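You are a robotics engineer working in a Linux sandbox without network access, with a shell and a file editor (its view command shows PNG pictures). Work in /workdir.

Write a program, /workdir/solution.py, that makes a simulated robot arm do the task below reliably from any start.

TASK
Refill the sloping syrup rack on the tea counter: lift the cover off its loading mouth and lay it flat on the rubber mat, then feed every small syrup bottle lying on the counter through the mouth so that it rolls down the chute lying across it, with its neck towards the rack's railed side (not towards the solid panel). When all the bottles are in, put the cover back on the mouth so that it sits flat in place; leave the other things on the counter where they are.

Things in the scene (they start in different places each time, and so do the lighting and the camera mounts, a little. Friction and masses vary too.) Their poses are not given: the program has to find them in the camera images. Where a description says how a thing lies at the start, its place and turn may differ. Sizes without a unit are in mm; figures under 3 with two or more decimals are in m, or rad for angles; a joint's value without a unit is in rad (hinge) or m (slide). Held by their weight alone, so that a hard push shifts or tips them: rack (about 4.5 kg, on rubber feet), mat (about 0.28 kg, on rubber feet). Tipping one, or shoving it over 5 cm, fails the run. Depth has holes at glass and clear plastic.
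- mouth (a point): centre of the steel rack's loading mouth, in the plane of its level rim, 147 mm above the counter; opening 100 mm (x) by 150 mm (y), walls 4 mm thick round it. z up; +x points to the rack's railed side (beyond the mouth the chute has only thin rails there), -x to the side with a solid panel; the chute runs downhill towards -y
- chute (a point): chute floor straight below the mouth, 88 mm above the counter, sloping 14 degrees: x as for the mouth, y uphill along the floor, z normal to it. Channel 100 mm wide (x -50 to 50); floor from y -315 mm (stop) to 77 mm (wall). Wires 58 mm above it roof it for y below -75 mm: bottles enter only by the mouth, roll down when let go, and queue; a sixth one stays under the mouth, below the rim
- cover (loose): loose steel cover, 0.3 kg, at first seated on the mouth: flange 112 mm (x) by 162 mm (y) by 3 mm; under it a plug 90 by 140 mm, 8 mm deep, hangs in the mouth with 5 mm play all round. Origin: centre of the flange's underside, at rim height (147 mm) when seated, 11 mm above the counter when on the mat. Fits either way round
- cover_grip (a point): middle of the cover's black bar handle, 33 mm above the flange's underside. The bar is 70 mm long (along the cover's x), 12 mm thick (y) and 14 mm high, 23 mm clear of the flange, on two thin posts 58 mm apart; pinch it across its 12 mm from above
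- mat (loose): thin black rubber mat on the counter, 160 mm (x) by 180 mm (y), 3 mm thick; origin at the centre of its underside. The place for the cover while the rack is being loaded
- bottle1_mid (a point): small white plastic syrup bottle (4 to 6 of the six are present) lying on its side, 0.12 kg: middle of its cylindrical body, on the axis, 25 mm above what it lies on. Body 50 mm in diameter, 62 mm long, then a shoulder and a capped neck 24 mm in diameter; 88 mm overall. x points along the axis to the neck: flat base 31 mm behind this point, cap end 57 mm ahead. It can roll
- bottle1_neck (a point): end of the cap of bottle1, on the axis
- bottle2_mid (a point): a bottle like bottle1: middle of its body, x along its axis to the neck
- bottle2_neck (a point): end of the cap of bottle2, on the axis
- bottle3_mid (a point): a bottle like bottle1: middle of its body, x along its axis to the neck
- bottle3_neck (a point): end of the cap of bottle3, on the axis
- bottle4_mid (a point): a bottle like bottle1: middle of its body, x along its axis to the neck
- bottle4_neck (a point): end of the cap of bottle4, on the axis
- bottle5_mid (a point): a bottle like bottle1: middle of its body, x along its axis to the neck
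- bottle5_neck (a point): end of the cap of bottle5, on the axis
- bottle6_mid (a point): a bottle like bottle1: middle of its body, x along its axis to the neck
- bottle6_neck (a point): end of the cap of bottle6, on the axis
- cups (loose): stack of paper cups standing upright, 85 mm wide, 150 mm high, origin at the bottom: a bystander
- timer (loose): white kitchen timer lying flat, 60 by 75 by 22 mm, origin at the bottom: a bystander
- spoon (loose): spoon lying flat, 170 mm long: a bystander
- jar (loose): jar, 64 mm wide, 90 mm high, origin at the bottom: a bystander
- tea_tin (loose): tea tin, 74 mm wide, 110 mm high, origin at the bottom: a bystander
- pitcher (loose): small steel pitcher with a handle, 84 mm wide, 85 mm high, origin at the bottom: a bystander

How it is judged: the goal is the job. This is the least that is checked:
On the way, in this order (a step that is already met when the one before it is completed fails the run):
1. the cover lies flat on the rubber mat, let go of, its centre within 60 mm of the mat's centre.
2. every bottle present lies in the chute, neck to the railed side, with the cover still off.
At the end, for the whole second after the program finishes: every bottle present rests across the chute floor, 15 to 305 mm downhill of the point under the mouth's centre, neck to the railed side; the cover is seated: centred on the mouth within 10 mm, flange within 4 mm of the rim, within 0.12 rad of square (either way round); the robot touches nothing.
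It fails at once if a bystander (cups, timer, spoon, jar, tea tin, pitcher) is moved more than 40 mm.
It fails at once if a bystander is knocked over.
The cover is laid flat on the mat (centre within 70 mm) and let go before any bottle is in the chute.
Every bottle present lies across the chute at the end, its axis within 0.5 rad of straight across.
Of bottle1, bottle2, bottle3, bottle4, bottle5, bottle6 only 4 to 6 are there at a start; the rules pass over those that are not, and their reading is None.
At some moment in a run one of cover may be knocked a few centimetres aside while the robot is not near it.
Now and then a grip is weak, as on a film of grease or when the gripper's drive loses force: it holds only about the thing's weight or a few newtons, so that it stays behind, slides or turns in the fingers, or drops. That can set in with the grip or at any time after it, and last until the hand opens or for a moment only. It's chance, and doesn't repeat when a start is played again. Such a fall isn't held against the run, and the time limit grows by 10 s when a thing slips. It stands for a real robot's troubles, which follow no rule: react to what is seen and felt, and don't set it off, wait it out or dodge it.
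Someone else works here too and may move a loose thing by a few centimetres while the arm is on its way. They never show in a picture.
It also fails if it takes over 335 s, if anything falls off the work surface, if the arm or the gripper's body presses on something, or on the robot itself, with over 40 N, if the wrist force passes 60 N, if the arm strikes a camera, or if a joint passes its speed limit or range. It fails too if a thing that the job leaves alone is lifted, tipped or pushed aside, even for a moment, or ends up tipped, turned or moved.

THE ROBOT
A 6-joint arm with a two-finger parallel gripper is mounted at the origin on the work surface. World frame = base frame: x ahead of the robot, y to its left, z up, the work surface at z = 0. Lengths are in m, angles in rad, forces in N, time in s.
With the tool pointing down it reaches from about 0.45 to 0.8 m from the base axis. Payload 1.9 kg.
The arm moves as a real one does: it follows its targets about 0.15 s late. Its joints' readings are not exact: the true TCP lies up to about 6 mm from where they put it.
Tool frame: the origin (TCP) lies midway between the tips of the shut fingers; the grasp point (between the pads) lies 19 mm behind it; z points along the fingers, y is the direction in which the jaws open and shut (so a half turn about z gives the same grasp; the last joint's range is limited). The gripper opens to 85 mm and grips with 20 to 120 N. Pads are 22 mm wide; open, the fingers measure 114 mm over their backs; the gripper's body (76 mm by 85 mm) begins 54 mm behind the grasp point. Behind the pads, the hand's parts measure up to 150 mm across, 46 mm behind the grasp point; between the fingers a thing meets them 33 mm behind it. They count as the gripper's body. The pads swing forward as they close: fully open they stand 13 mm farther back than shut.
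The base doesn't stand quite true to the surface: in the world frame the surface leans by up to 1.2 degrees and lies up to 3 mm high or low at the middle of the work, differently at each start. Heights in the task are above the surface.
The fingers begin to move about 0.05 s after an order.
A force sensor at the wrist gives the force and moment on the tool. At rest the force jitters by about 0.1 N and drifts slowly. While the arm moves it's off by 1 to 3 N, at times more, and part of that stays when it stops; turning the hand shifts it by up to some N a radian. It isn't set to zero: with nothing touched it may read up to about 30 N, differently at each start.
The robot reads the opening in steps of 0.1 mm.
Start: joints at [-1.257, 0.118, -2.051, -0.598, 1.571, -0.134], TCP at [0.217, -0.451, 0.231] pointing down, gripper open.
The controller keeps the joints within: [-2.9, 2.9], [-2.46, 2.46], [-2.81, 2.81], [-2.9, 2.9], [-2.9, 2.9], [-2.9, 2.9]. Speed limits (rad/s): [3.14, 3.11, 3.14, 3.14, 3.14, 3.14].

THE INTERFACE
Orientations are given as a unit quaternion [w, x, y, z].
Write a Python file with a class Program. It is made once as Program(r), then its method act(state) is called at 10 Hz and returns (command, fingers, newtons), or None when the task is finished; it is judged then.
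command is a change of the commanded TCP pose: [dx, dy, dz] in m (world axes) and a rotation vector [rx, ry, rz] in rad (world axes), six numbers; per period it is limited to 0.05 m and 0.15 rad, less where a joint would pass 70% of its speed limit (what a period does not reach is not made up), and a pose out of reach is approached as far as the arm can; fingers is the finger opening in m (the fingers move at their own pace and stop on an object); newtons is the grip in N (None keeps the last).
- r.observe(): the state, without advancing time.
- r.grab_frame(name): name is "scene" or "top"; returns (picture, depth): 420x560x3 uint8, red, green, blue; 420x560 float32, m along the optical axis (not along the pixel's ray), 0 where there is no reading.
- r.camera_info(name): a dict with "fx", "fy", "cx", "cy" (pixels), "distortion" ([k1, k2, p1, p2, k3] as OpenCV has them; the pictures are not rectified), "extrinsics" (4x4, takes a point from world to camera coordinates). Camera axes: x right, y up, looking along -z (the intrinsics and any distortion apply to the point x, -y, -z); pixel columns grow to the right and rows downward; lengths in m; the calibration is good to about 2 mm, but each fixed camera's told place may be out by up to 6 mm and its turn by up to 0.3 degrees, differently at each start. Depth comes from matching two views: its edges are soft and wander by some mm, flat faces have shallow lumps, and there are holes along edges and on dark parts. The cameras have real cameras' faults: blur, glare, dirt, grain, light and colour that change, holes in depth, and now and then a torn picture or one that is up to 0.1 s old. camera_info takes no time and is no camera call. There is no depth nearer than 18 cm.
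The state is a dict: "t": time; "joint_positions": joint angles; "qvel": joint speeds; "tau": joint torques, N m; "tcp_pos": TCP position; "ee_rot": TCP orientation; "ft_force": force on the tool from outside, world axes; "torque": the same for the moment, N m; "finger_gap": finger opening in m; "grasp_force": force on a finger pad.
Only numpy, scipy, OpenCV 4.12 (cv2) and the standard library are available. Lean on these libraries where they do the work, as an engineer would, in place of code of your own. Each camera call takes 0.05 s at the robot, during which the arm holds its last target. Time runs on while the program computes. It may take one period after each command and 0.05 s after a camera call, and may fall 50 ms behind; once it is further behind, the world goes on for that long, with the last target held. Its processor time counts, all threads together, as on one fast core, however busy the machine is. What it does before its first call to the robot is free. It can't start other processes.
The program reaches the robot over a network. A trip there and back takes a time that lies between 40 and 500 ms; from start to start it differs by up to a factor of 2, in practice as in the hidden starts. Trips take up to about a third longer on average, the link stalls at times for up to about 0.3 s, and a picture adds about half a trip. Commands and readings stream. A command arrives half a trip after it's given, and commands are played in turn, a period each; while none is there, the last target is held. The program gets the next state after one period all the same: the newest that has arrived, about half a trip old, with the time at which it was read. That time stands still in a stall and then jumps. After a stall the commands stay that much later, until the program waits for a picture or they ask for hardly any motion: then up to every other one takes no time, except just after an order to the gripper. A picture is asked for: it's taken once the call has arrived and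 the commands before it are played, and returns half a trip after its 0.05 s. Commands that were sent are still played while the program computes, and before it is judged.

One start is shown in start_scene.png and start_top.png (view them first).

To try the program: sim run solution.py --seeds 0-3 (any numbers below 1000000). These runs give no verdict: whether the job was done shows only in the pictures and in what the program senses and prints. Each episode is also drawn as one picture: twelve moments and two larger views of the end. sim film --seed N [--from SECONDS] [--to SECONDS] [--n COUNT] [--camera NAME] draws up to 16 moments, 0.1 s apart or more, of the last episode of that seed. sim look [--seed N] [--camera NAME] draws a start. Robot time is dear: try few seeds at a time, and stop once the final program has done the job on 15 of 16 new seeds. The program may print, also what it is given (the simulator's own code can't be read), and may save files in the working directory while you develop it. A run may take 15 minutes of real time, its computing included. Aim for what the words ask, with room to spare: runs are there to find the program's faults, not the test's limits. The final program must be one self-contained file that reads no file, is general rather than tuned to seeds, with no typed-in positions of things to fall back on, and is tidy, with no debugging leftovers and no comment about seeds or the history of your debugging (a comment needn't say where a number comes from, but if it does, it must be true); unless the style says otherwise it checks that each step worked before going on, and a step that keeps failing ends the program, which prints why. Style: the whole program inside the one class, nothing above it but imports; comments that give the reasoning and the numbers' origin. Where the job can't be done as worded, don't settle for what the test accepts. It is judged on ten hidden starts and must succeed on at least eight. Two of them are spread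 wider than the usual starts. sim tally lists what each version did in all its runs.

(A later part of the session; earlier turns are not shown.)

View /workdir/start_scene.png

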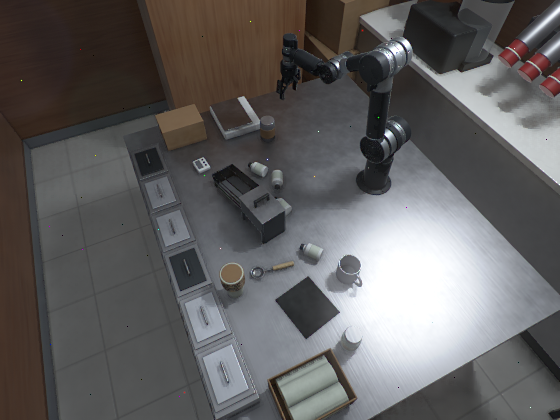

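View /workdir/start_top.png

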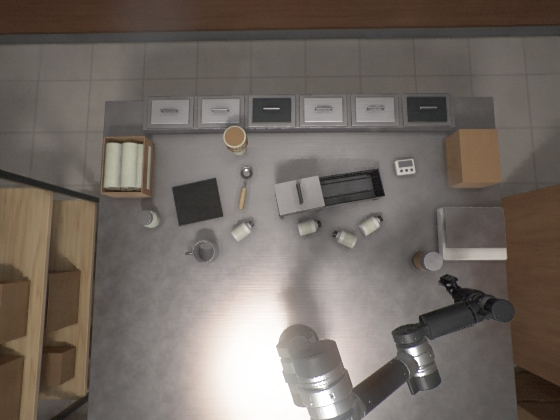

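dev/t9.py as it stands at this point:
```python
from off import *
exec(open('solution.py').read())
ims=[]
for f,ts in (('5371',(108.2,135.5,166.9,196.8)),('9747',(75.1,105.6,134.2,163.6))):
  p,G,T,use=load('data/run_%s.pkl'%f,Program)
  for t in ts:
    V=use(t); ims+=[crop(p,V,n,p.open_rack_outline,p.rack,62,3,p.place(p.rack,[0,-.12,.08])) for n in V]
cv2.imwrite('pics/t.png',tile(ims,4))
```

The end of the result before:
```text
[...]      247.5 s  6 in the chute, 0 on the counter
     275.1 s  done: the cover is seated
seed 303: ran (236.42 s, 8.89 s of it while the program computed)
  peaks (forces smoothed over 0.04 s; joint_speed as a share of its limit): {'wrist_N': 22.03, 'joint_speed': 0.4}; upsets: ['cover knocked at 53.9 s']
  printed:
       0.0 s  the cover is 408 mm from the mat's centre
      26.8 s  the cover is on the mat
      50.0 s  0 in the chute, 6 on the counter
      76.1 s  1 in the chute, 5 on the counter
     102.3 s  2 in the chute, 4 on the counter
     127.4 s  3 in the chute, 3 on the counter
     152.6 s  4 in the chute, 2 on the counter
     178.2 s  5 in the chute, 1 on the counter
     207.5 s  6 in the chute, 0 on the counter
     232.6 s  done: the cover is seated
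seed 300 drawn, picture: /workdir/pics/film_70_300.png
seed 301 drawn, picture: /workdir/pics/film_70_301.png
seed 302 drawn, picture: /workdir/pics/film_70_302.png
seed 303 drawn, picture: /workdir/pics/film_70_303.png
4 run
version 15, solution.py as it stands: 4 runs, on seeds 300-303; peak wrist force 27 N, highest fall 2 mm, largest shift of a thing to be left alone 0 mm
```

```bash
cd /workdir && cat > dev/ends.py <<'E'
import cv2,numpy as np,glob,os,sys
R=[]
for s in sys.argv[1:]:
    a=cv2.imread(max(glob.glob('pics/film_*_%s.png'%s),key=os.path.getmtime))[675:]
    z=lambda i:cv2.resize(i,None,fx=1.6,fy=1.6,interpolation=cv2.INTER_CUBIC)
    im=np.hstack([z(a[120:310,130:500]),z(a[120:310,780:1030])]); cv2.putText(im,s,(5,25),0,.8,(0,255,255),2); R.append(im)
R=np.hstack([np.vstack(R[:len(R)//2]),np.vstack(R[len(R)//2:])])
cv2.imwrite('pics/t.png',R)
E
python3 dev/ends.py 300 301 302 303
```

View /workdir/pics/t.png

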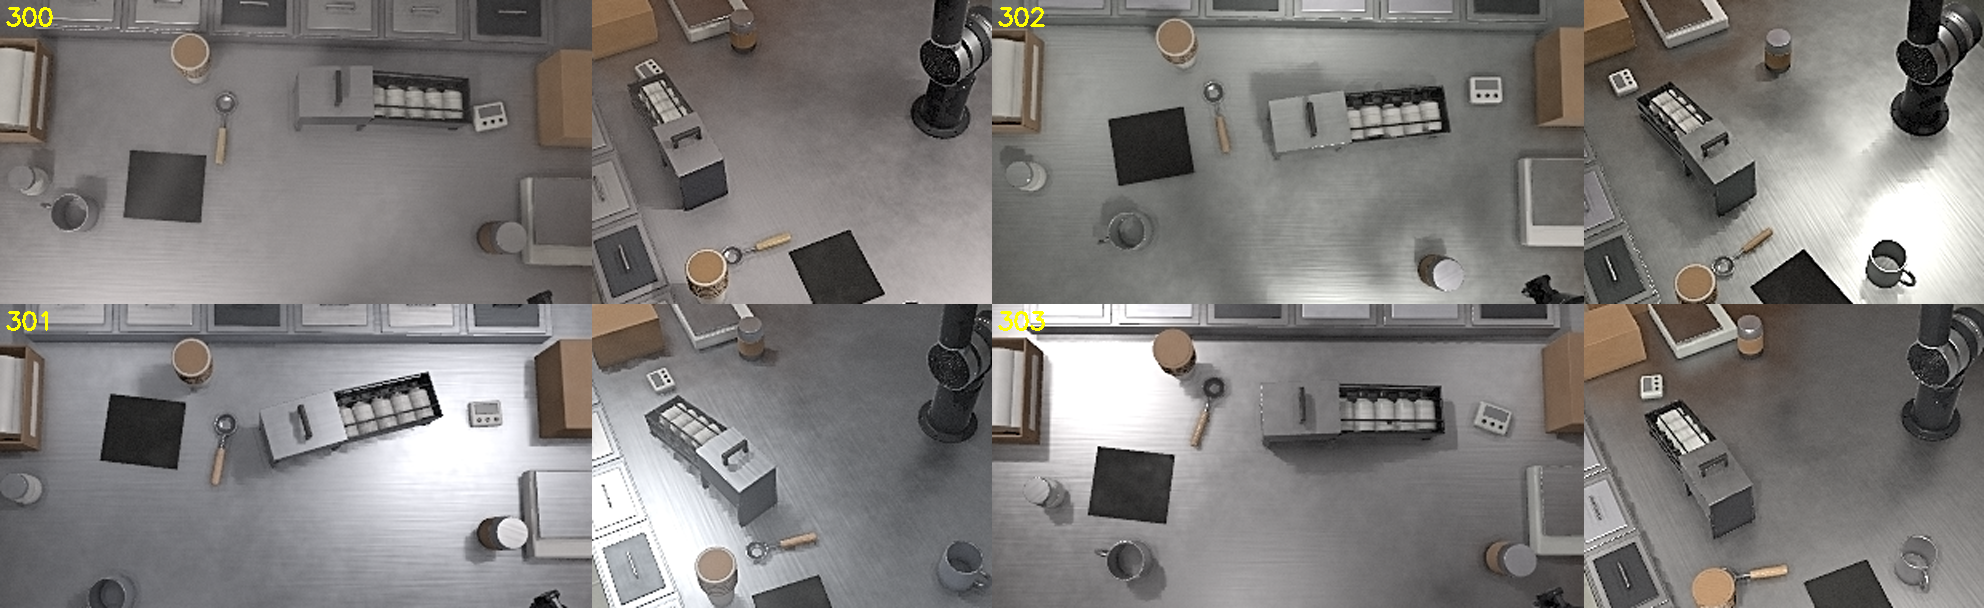

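```bash
cd /workdir && sim run solution.py --seeds 304-307 | tee dev/v4.txt | grep -v "drawn"; sim tally | tail -1; python3 dev/ends.py 304 305 306 307
```

View /workdir/pics/t.png

```text
seed 304: ran (204.55 s, 8.3 s of it while the program computed)
  peaks (forces smoothed over 0.04 s; joint_speed as a share of its limit): {'wrist_N': 20.78, 'joint_speed': 0.41}
  printed:
       0.0 s  the cover is 422 mm from the mat's centre
      26.9 s  the cover is on the mat
      53.2 s  0 in the chute, 4 on the counter
      84.7 s  1 in the chute, 3 on the counter
     114.6 s  2 in the chute, 2 on the counter
     142.6 s  3 in the chute, 1 on the counter
     171.6 s  4 in the chute, 0 on the counter
     200.1 s  done: the cover is seated
seed 305: ran (227.92 s, 10.28 s of it while the program computed)
  peaks (forces smoothed over 0.04 s; joint_speed as a share of its limit): {'wrist_N': 16.72, 'joint_speed': 0.49}; upsets: ['mat was moved 32 mm at 15.3 s', 'cover knocked at 24.5 s']
  printed:
       0.0 s  the cover is 439 mm from the mat's centre
      23.1 s  the cover is on the mat
      45.8 s  the cover is 51 mm from the mat's centre
      68.3 s  the cover is on the mat
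      74.7 s  0 in the chute, 5 on the counter
      99.2 s  1 in the chute, 4 on the counter
     124.4 s  2 in the chute, 3 on the counter
     149.1 s  3 in the chute, 2 on the counter
     174.0 s  4 in the chute, 1 on the counter
     200.2 s  5 in the chute, 0 on the counter
     224.4 s  done: the cover is seated
seed 306: ran (197.97 s, 6.52 s of it while the program computed)
  peaks (forces smoothed over 0.04 s; joint_speed as a share of its limit): {'wrist_N': 17.16, 'joint_speed': 0.43}; upsets: ['mat was moved 31 mm at 15.8 s']
  printed:
       0.0 s  the cover is 302 mm from the mat's centre
      25.1 s  the cover is on the mat
      49.3 s  0 in the chute, 4 on the counter
      79.1 s  1 in the chute, 3 on the counter
     106.9 s  2 in the chute, 2 on the counter
     136.1 s  3 in the chute, 1 on the counter
     165.6 s  4 in the chute, 0 on the counter
     193.6 s  done: the cover is seated
seed 307: ran (243.93 s, 10.18 s of it while the program computed)
  peaks (forces smoothed over 0.04 s; joint_speed as a share of its limit): {'wrist_N': 21.51, 'joint_speed': 0.69}
  printed:
       0.0 s  the cover is 258 mm from the mat's centre
      23.8 s  the cover is on the mat
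      46.0 s  0 in the chute, 6 on the counter
      74.1 s  1 in the chute, 5 on the counter
     103.2 s  2 in the chute, 4 on the counter
     130.7 s  3 in the chute, 3 on the counter
     157.6 s  4 in the chute, 2 on the counter
     186.9 s  5 in the chute, 1 on the counter
     215.2 s  6 in the chute, 0 on the counter
     240.1 s  done: the cover is seated
4 run
version 15, solution.py as it stands: 8 runs, on seeds 300-307; peak wrist force 27 N, highest fall 2 mm, largest shift of a thing to be left alone 0 mm
```

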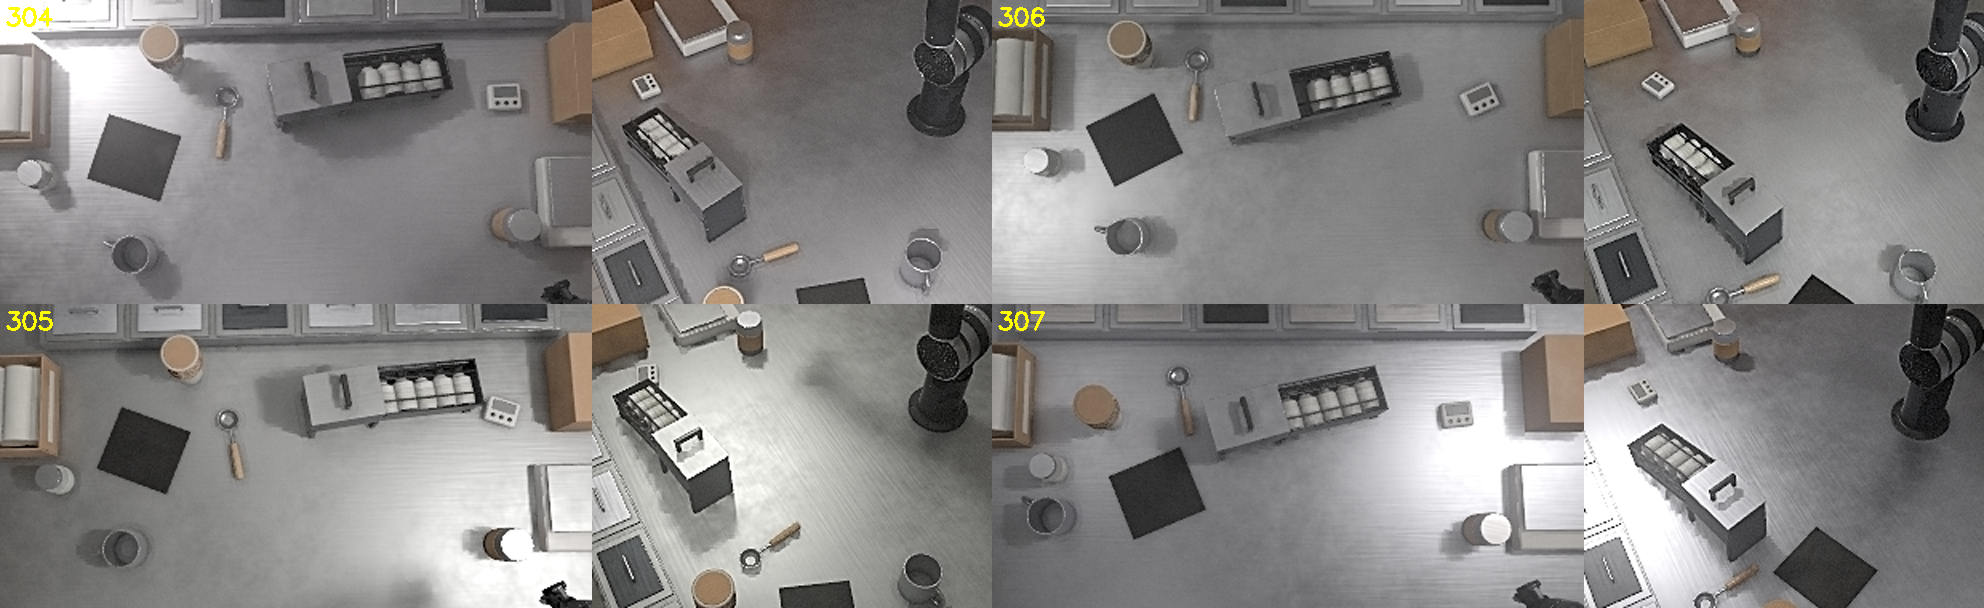

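```bash
cd /workdir && sim run solution.py --seeds 308-311 | tee dev/v5.txt | grep -v "drawn"; sim tally | tail -1; python3 dev/ends.py 308 309 310 311
```

View /workdir/pics/t.png

```text
seed 308: ran (228.79 s, 7.38 s of it while the program computed)
  peaks (forces smoothed over 0.04 s; joint_speed as a share of its limit): {'wrist_N': 17.93, 'joint_speed': 0.49}; upsets: ['mat was moved 21 mm at 13.5 s', 'cover knocked at 23.0 s']
  printed:
       0.0 s  the cover is 355 mm from the mat's centre
      21.6 s  the cover is on the mat
      42.6 s  the cover is 62 mm from the mat's centre
      63.8 s  the cover is on the mat
      70.2 s  0 in the chute, 5 on the counter
      95.1 s  1 in the chute, 4 on the counter
     120.1 s  2 in the chute, 3 on the counter
     147.4 s  3 in the chute, 2 on the counter
     172.2 s  4 in the chute, 1 on the counter
     202.1 s  5 in the chute, 0 on the counter
     225.3 s  done: the cover is seated
seed 309: ran (269.29 s, 9.53 s of it while the program computed)
  peaks (forces smoothed over 0.04 s; joint_speed as a share of its limit): {'wrist_N': 18.44, 'joint_speed': 0.58}; upsets: ['cover knocked at 25.2 s']
  printed:
       0.0 s  the cover is 415 mm from the mat's centre
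      23.6 s  the cover is on the mat
      49.2 s  the cover is 60 mm from the mat's centre
      73.0 s  the cover is on the mat
      79.7 s  0 in the chute, 6 on the counter
     105.2 s  1 in the chute, 5 on the counter
     131.0 s  2 in the chute, 4 on the counter
     157.9 s  3 in the chute, 3 on the counter
     184.0 s  4 in the chute, 2 on the counter
     212.2 s  5 in the chute, 1 on the counter
     239.5 s  6 in the chute, 0 on the counter
     265.4 s  done: the cover is seated
seed 310: ran (246.02 s, 9.22 s of it while the program computed)
  peaks (forces smoothed over 0.04 s; joint_speed as a share of its limit): {'wrist_N': 15.2, 'joint_speed': 0.64}
  printed:
       0.0 s  the cover is 373 mm from the mat's centre
      24.2 s  the cover is on the mat
      48.2 s  0 in the chute, 6 on the counter
      77.2 s  1 in the chute, 5 on the counter
     104.9 s  2 in the chute, 4 on the counter
     132.6 s  3 in the chute, 3 on the counter
     159.1 s  4 in the chute, 2 on the counter
     186.9 s  5 in the chute, 1 on the counter
     217.2 s  6 in the chute, 0 on the counter
     242.1 s  done: the cover is seated
seed 311: ran (255.67 s, 8.18 s of it while the program computed)
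  peaks (forces smoothed over 0.04 s; joint_speed as a share of its limit): {'wrist_N': 17.7, 'joint_speed': 0.68}; upsets: ['cover knocked at 43.0 s']
  printed:
       0.0 s  the cover is 309 mm from the mat's centre
      15.8 s  the cover was dropped
      20.8 s  the cover is 317 mm from the mat's centre
      41.3 s  the cover is on the mat
      62.8 s  the cover is 64 mm from the mat's centre
      85.7 s  the cover is on the mat
      92.3 s  0 in the chute, 5 on the counter
     118.5 s  1 in the chute, 4 on the counter
     146.4 s  2 in the chute, 3 on the counter
     173.0 s  3 in the chute, 2 on the counter
     199.6 s  4 in the chute, 1 on the counter
     227.1 s  5 in the chute, 0 on the counter
     251.9 s  done: the cover is seated
4 run
version 15, solution.py as it stands: 12 runs, on seeds 300-311; peak wrist force 27 N, highest fall 2 mm, largest shift of a thing to be left alone 0 mm
```

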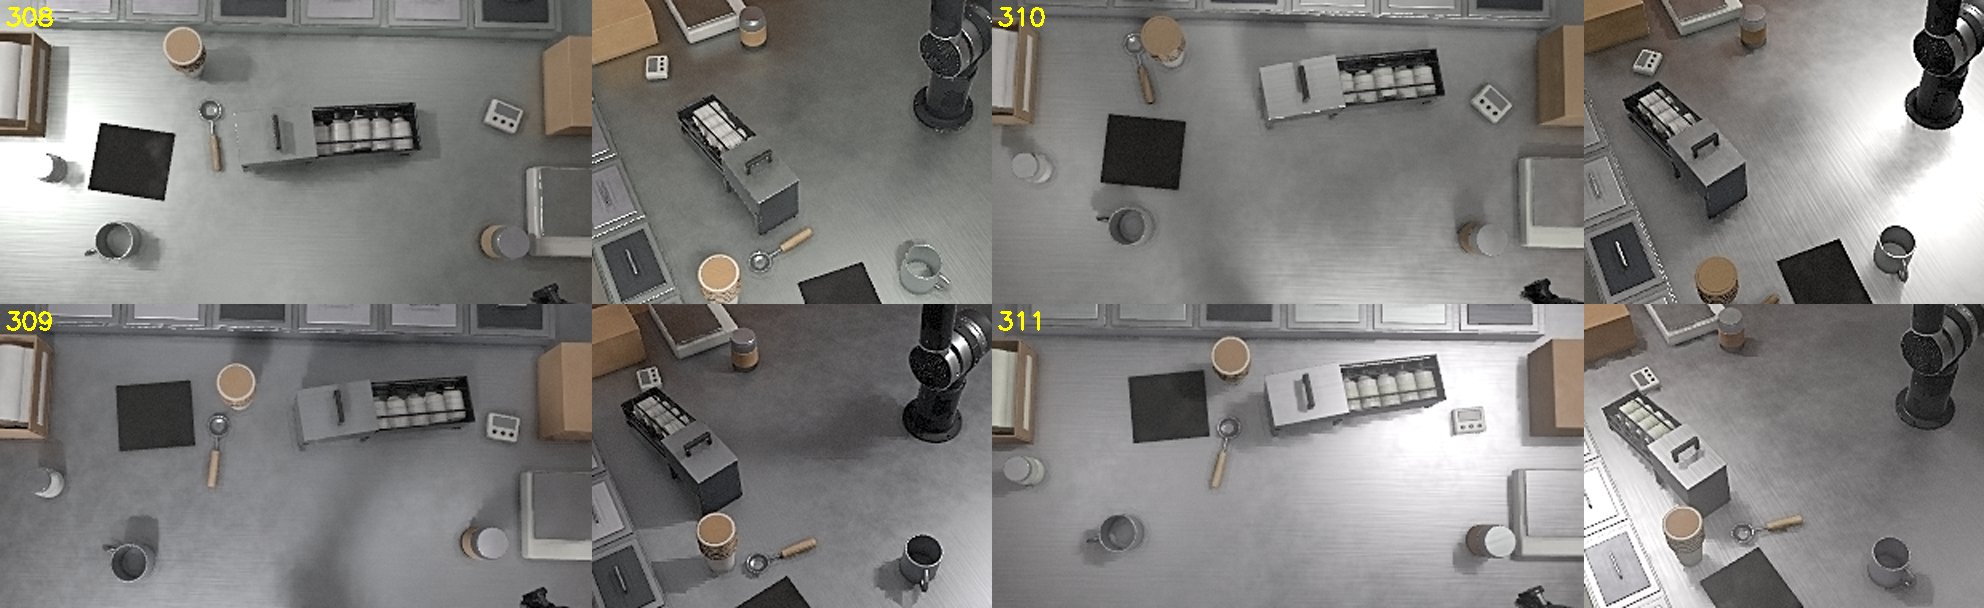

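```bash
cd /workdir && sim run solution.py --seeds 312-315 | tee dev/v6.txt | grep -v "drawn"; sim tally | tail -6; python3 dev/ends.py 312 313 314 315
```

View /workdir/pics/t.png

```text
seed 312: ran (260.96 s, 10.94 s of it while the program computed)
  peaks (forces smoothed over 0.04 s; joint_speed as a share of its limit): {'wrist_N': 20.06, 'joint_speed': 0.55}; upsets: ['mat was moved 31 mm at 17.7 s', 'cover knocked at 24.9 s']
  printed:
       0.0 s  the cover is 549 mm from the mat's centre
      23.5 s  the cover is on the mat
      43.9 s  the cover is 67 mm from the mat's centre
      67.2 s  the cover is on the mat
      73.9 s  0 in the chute, 6 on the counter
      78.7 s  the bottle has moved
      82.3 s  0 in the chute, 6 on the counter
     107.3 s  1 in the chute, 5 on the counter
     132.4 s  2 in the chute, 4 on the counter
     157.2 s  3 in the chute, 3 on the counter
     183.2 s  4 in the chute, 2 on the counter
     206.7 s  5 in the chute, 1 on the counter
     232.4 s  6 in the chute, 0 on the counter
     257.4 s  done: the cover is seated
seed 313: ran (285.73 s, 10.57 s of it while the program computed)
  peaks (forces smoothed over 0.04 s; joint_speed as a share of its limit): {'wrist_N': 19.77, 'joint_speed': 0.39}; upsets: ['mat was moved 16 mm at 16.4 s', 'cover knocked at 26.5 s']
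  printed:
       0.0 s  the cover is 425 mm from the mat's centre
      24.9 s  the cover is on the mat
      49.3 s  the cover is 46 mm from the mat's centre
      74.3 s  the cover is on the mat
      81.2 s  0 in the chute, 5 on the counter
     108.0 s  1 in the chute, 4 on the counter
     135.3 s  2 in the chute, 3 on the counter
     163.6 s  3 in the chute, 2 on the counter
     191.9 s  4 in the chute, 1 on the counter
     212.2 s  the bottle has shifted too far in the fingers
     226.4 s  4 in the chute, 1 on the counter
     255.4 s  5 in the chute, 0 on the counter
     281.8 s  done: the cover is seated
seed 314: ran (174.32 s, 7.64 s of it while the program computed)
  peaks (forces smoothed over 0.04 s; joint_speed as a share of its limit): {'wrist_N': 18.19, 'joint_speed': 0.43}; upsets: ['mat was moved 18 mm at 14.6 s', 'cover knocked at 29.6 s']
  printed:
       0.0 s  the cover is 277 mm from the mat's centre
      22.4 s  the cover is on the mat
      43.5 s  0 in the chute, 4 on the counter
      70.3 s  1 in the chute, 3 on the counter
      95.5 s  2 in the chute, 2 on the counter
     122.1 s  3 in the chute, 1 on the counter
     146.8 s  4 in the chute, 0 on the counter
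     170.7 s  done: the cover is seated
seed 315: ran (260.94 s, 11.62 s of it while the program computed)
  peaks (forces smoothed over 0.04 s; joint_speed as a share of its limit): {'wrist_N': 20.56, 'joint_speed': 0.57}; upsets: ['cover knocked at 23.8 s']
  printed:
       0.0 s  the cover is 410 mm from the mat's centre
      22.3 s  the cover is on the mat
      43.6 s  the cover is 104 mm from the mat's centre
      65.5 s  the cover is on the mat
      72.0 s  0 in the chute, 6 on the counter
      96.8 s  1 in the chute, 5 on the counter
     124.4 s  2 in the chute, 4 on the counter
     149.0 s  3 in the chute, 3 on the counter
     175.3 s  4 in the chute, 2 on the counter
     202.3 s  5 in the chute, 1 on the counter
     231.0 s  6 in the chute, 0 on the counter
     257.4 s  done: the cover is seated
4 run
version 10, dev/inj_101.py: 1 runs, on seeds 101; peak wrist force 22 N, highest fall 94 mm, largest shift of a thing to be left alone 0 mm
version 11, dev/inj_113.py: 1 runs, on seeds 113; peak wrist force 19 N, highest fall 146 mm, largest shift of a thing to be left alone 0 mm
version 12, solution.py: 4 runs, on seeds 200-203; peak wrist force 26 N, highest fall 2 mm, largest shift of a thing to be left alone 0 mm
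version 13, solution.py: 4 runs, on seeds 204-207; peak wrist force 24 N, highest fall 2 mm, largest shift of a thing to be left alone 34 mm
version 14, dev/logged.py: 2 runs, on seeds 206-207; peak wrist force 21 N, highest fall 2 mm, largest shift of a thing to be left alone 4 mm
version 15, solution.py as it stands: 16 runs, on seeds 300-315; peak wrist force 27 N, highest fall 2 mm, largest shift of a thing to be left alone 6 mm
```

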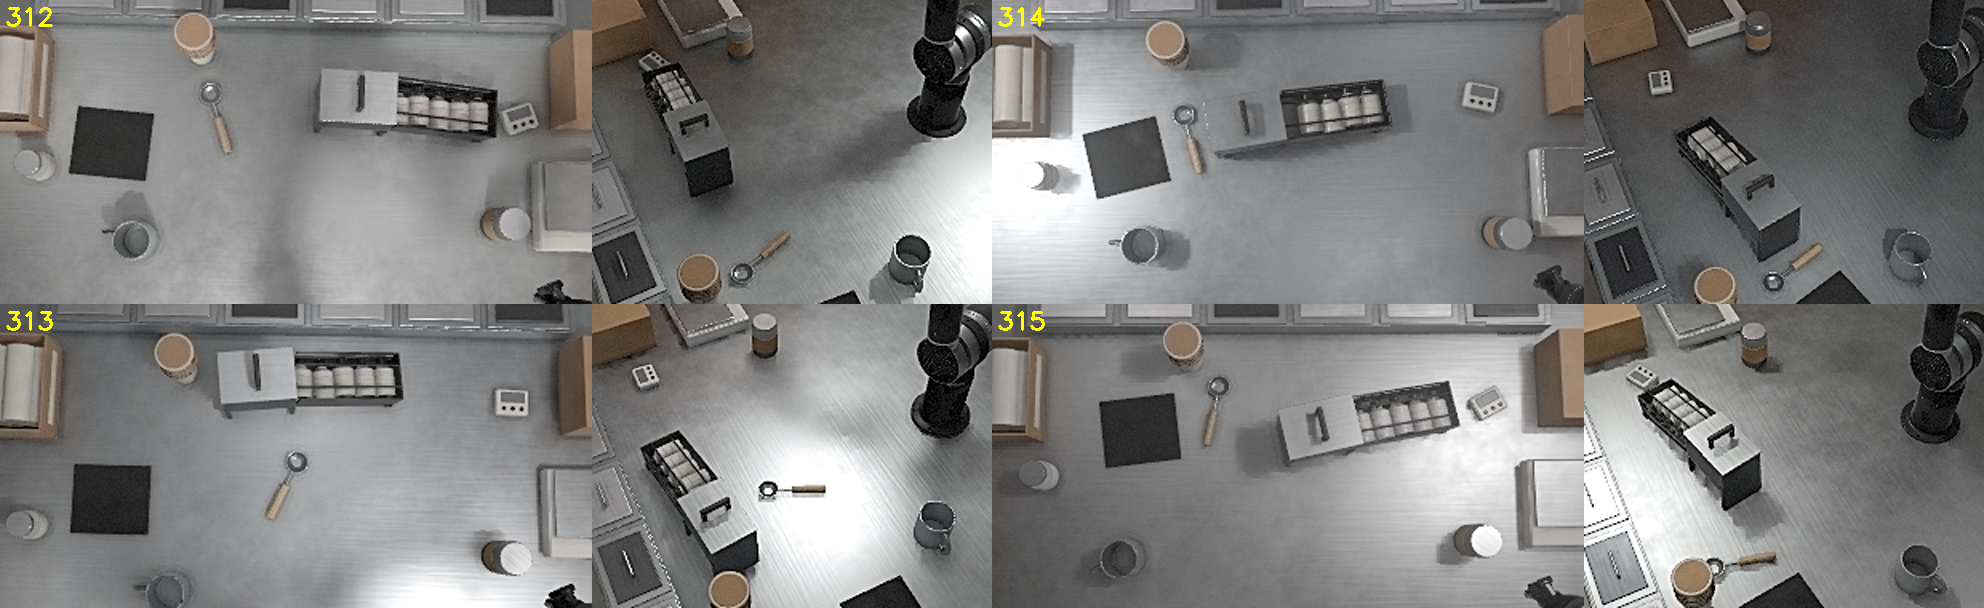

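```bash
cd /workdir && sim film --seed 312 --from 0 --to 260.5 --n 2 --camera top; sim film --seed 313 --from 0 --to 285.5 --n 2 --camera top; sim film --seed 314 --from 0 --to 174 --n 2 --camera top; sim film --seed 315 --from 0 --to 260.5 --n 2 --camera top; python3 -c "
import cv2,numpy as np,glob,os
fs=sorted(glob.glob('pics/part_*_31[2-5].png'),key=os.path.getmtime)[-4:]
R=[]
for f in fs:
    a=cv2.imread(f); p,q=a[90:330,90:560],a[90:330,690:1160]
    R.append(np.hstack([p,q,cv2.convertScaleAbs(cv2.absdiff(p,q),alpha=4)]))
cv2.imwrite('pics/t.png',np.vstack(R))"
```

View /workdir/pics/t.png

```text
picture: /workdir/pics/part_15_312.png
picture: /workdir/pics/part_16_313.png
picture: /workdir/pics/part_17_314.png
picture: /workdir/pics/part_18_315.png
```

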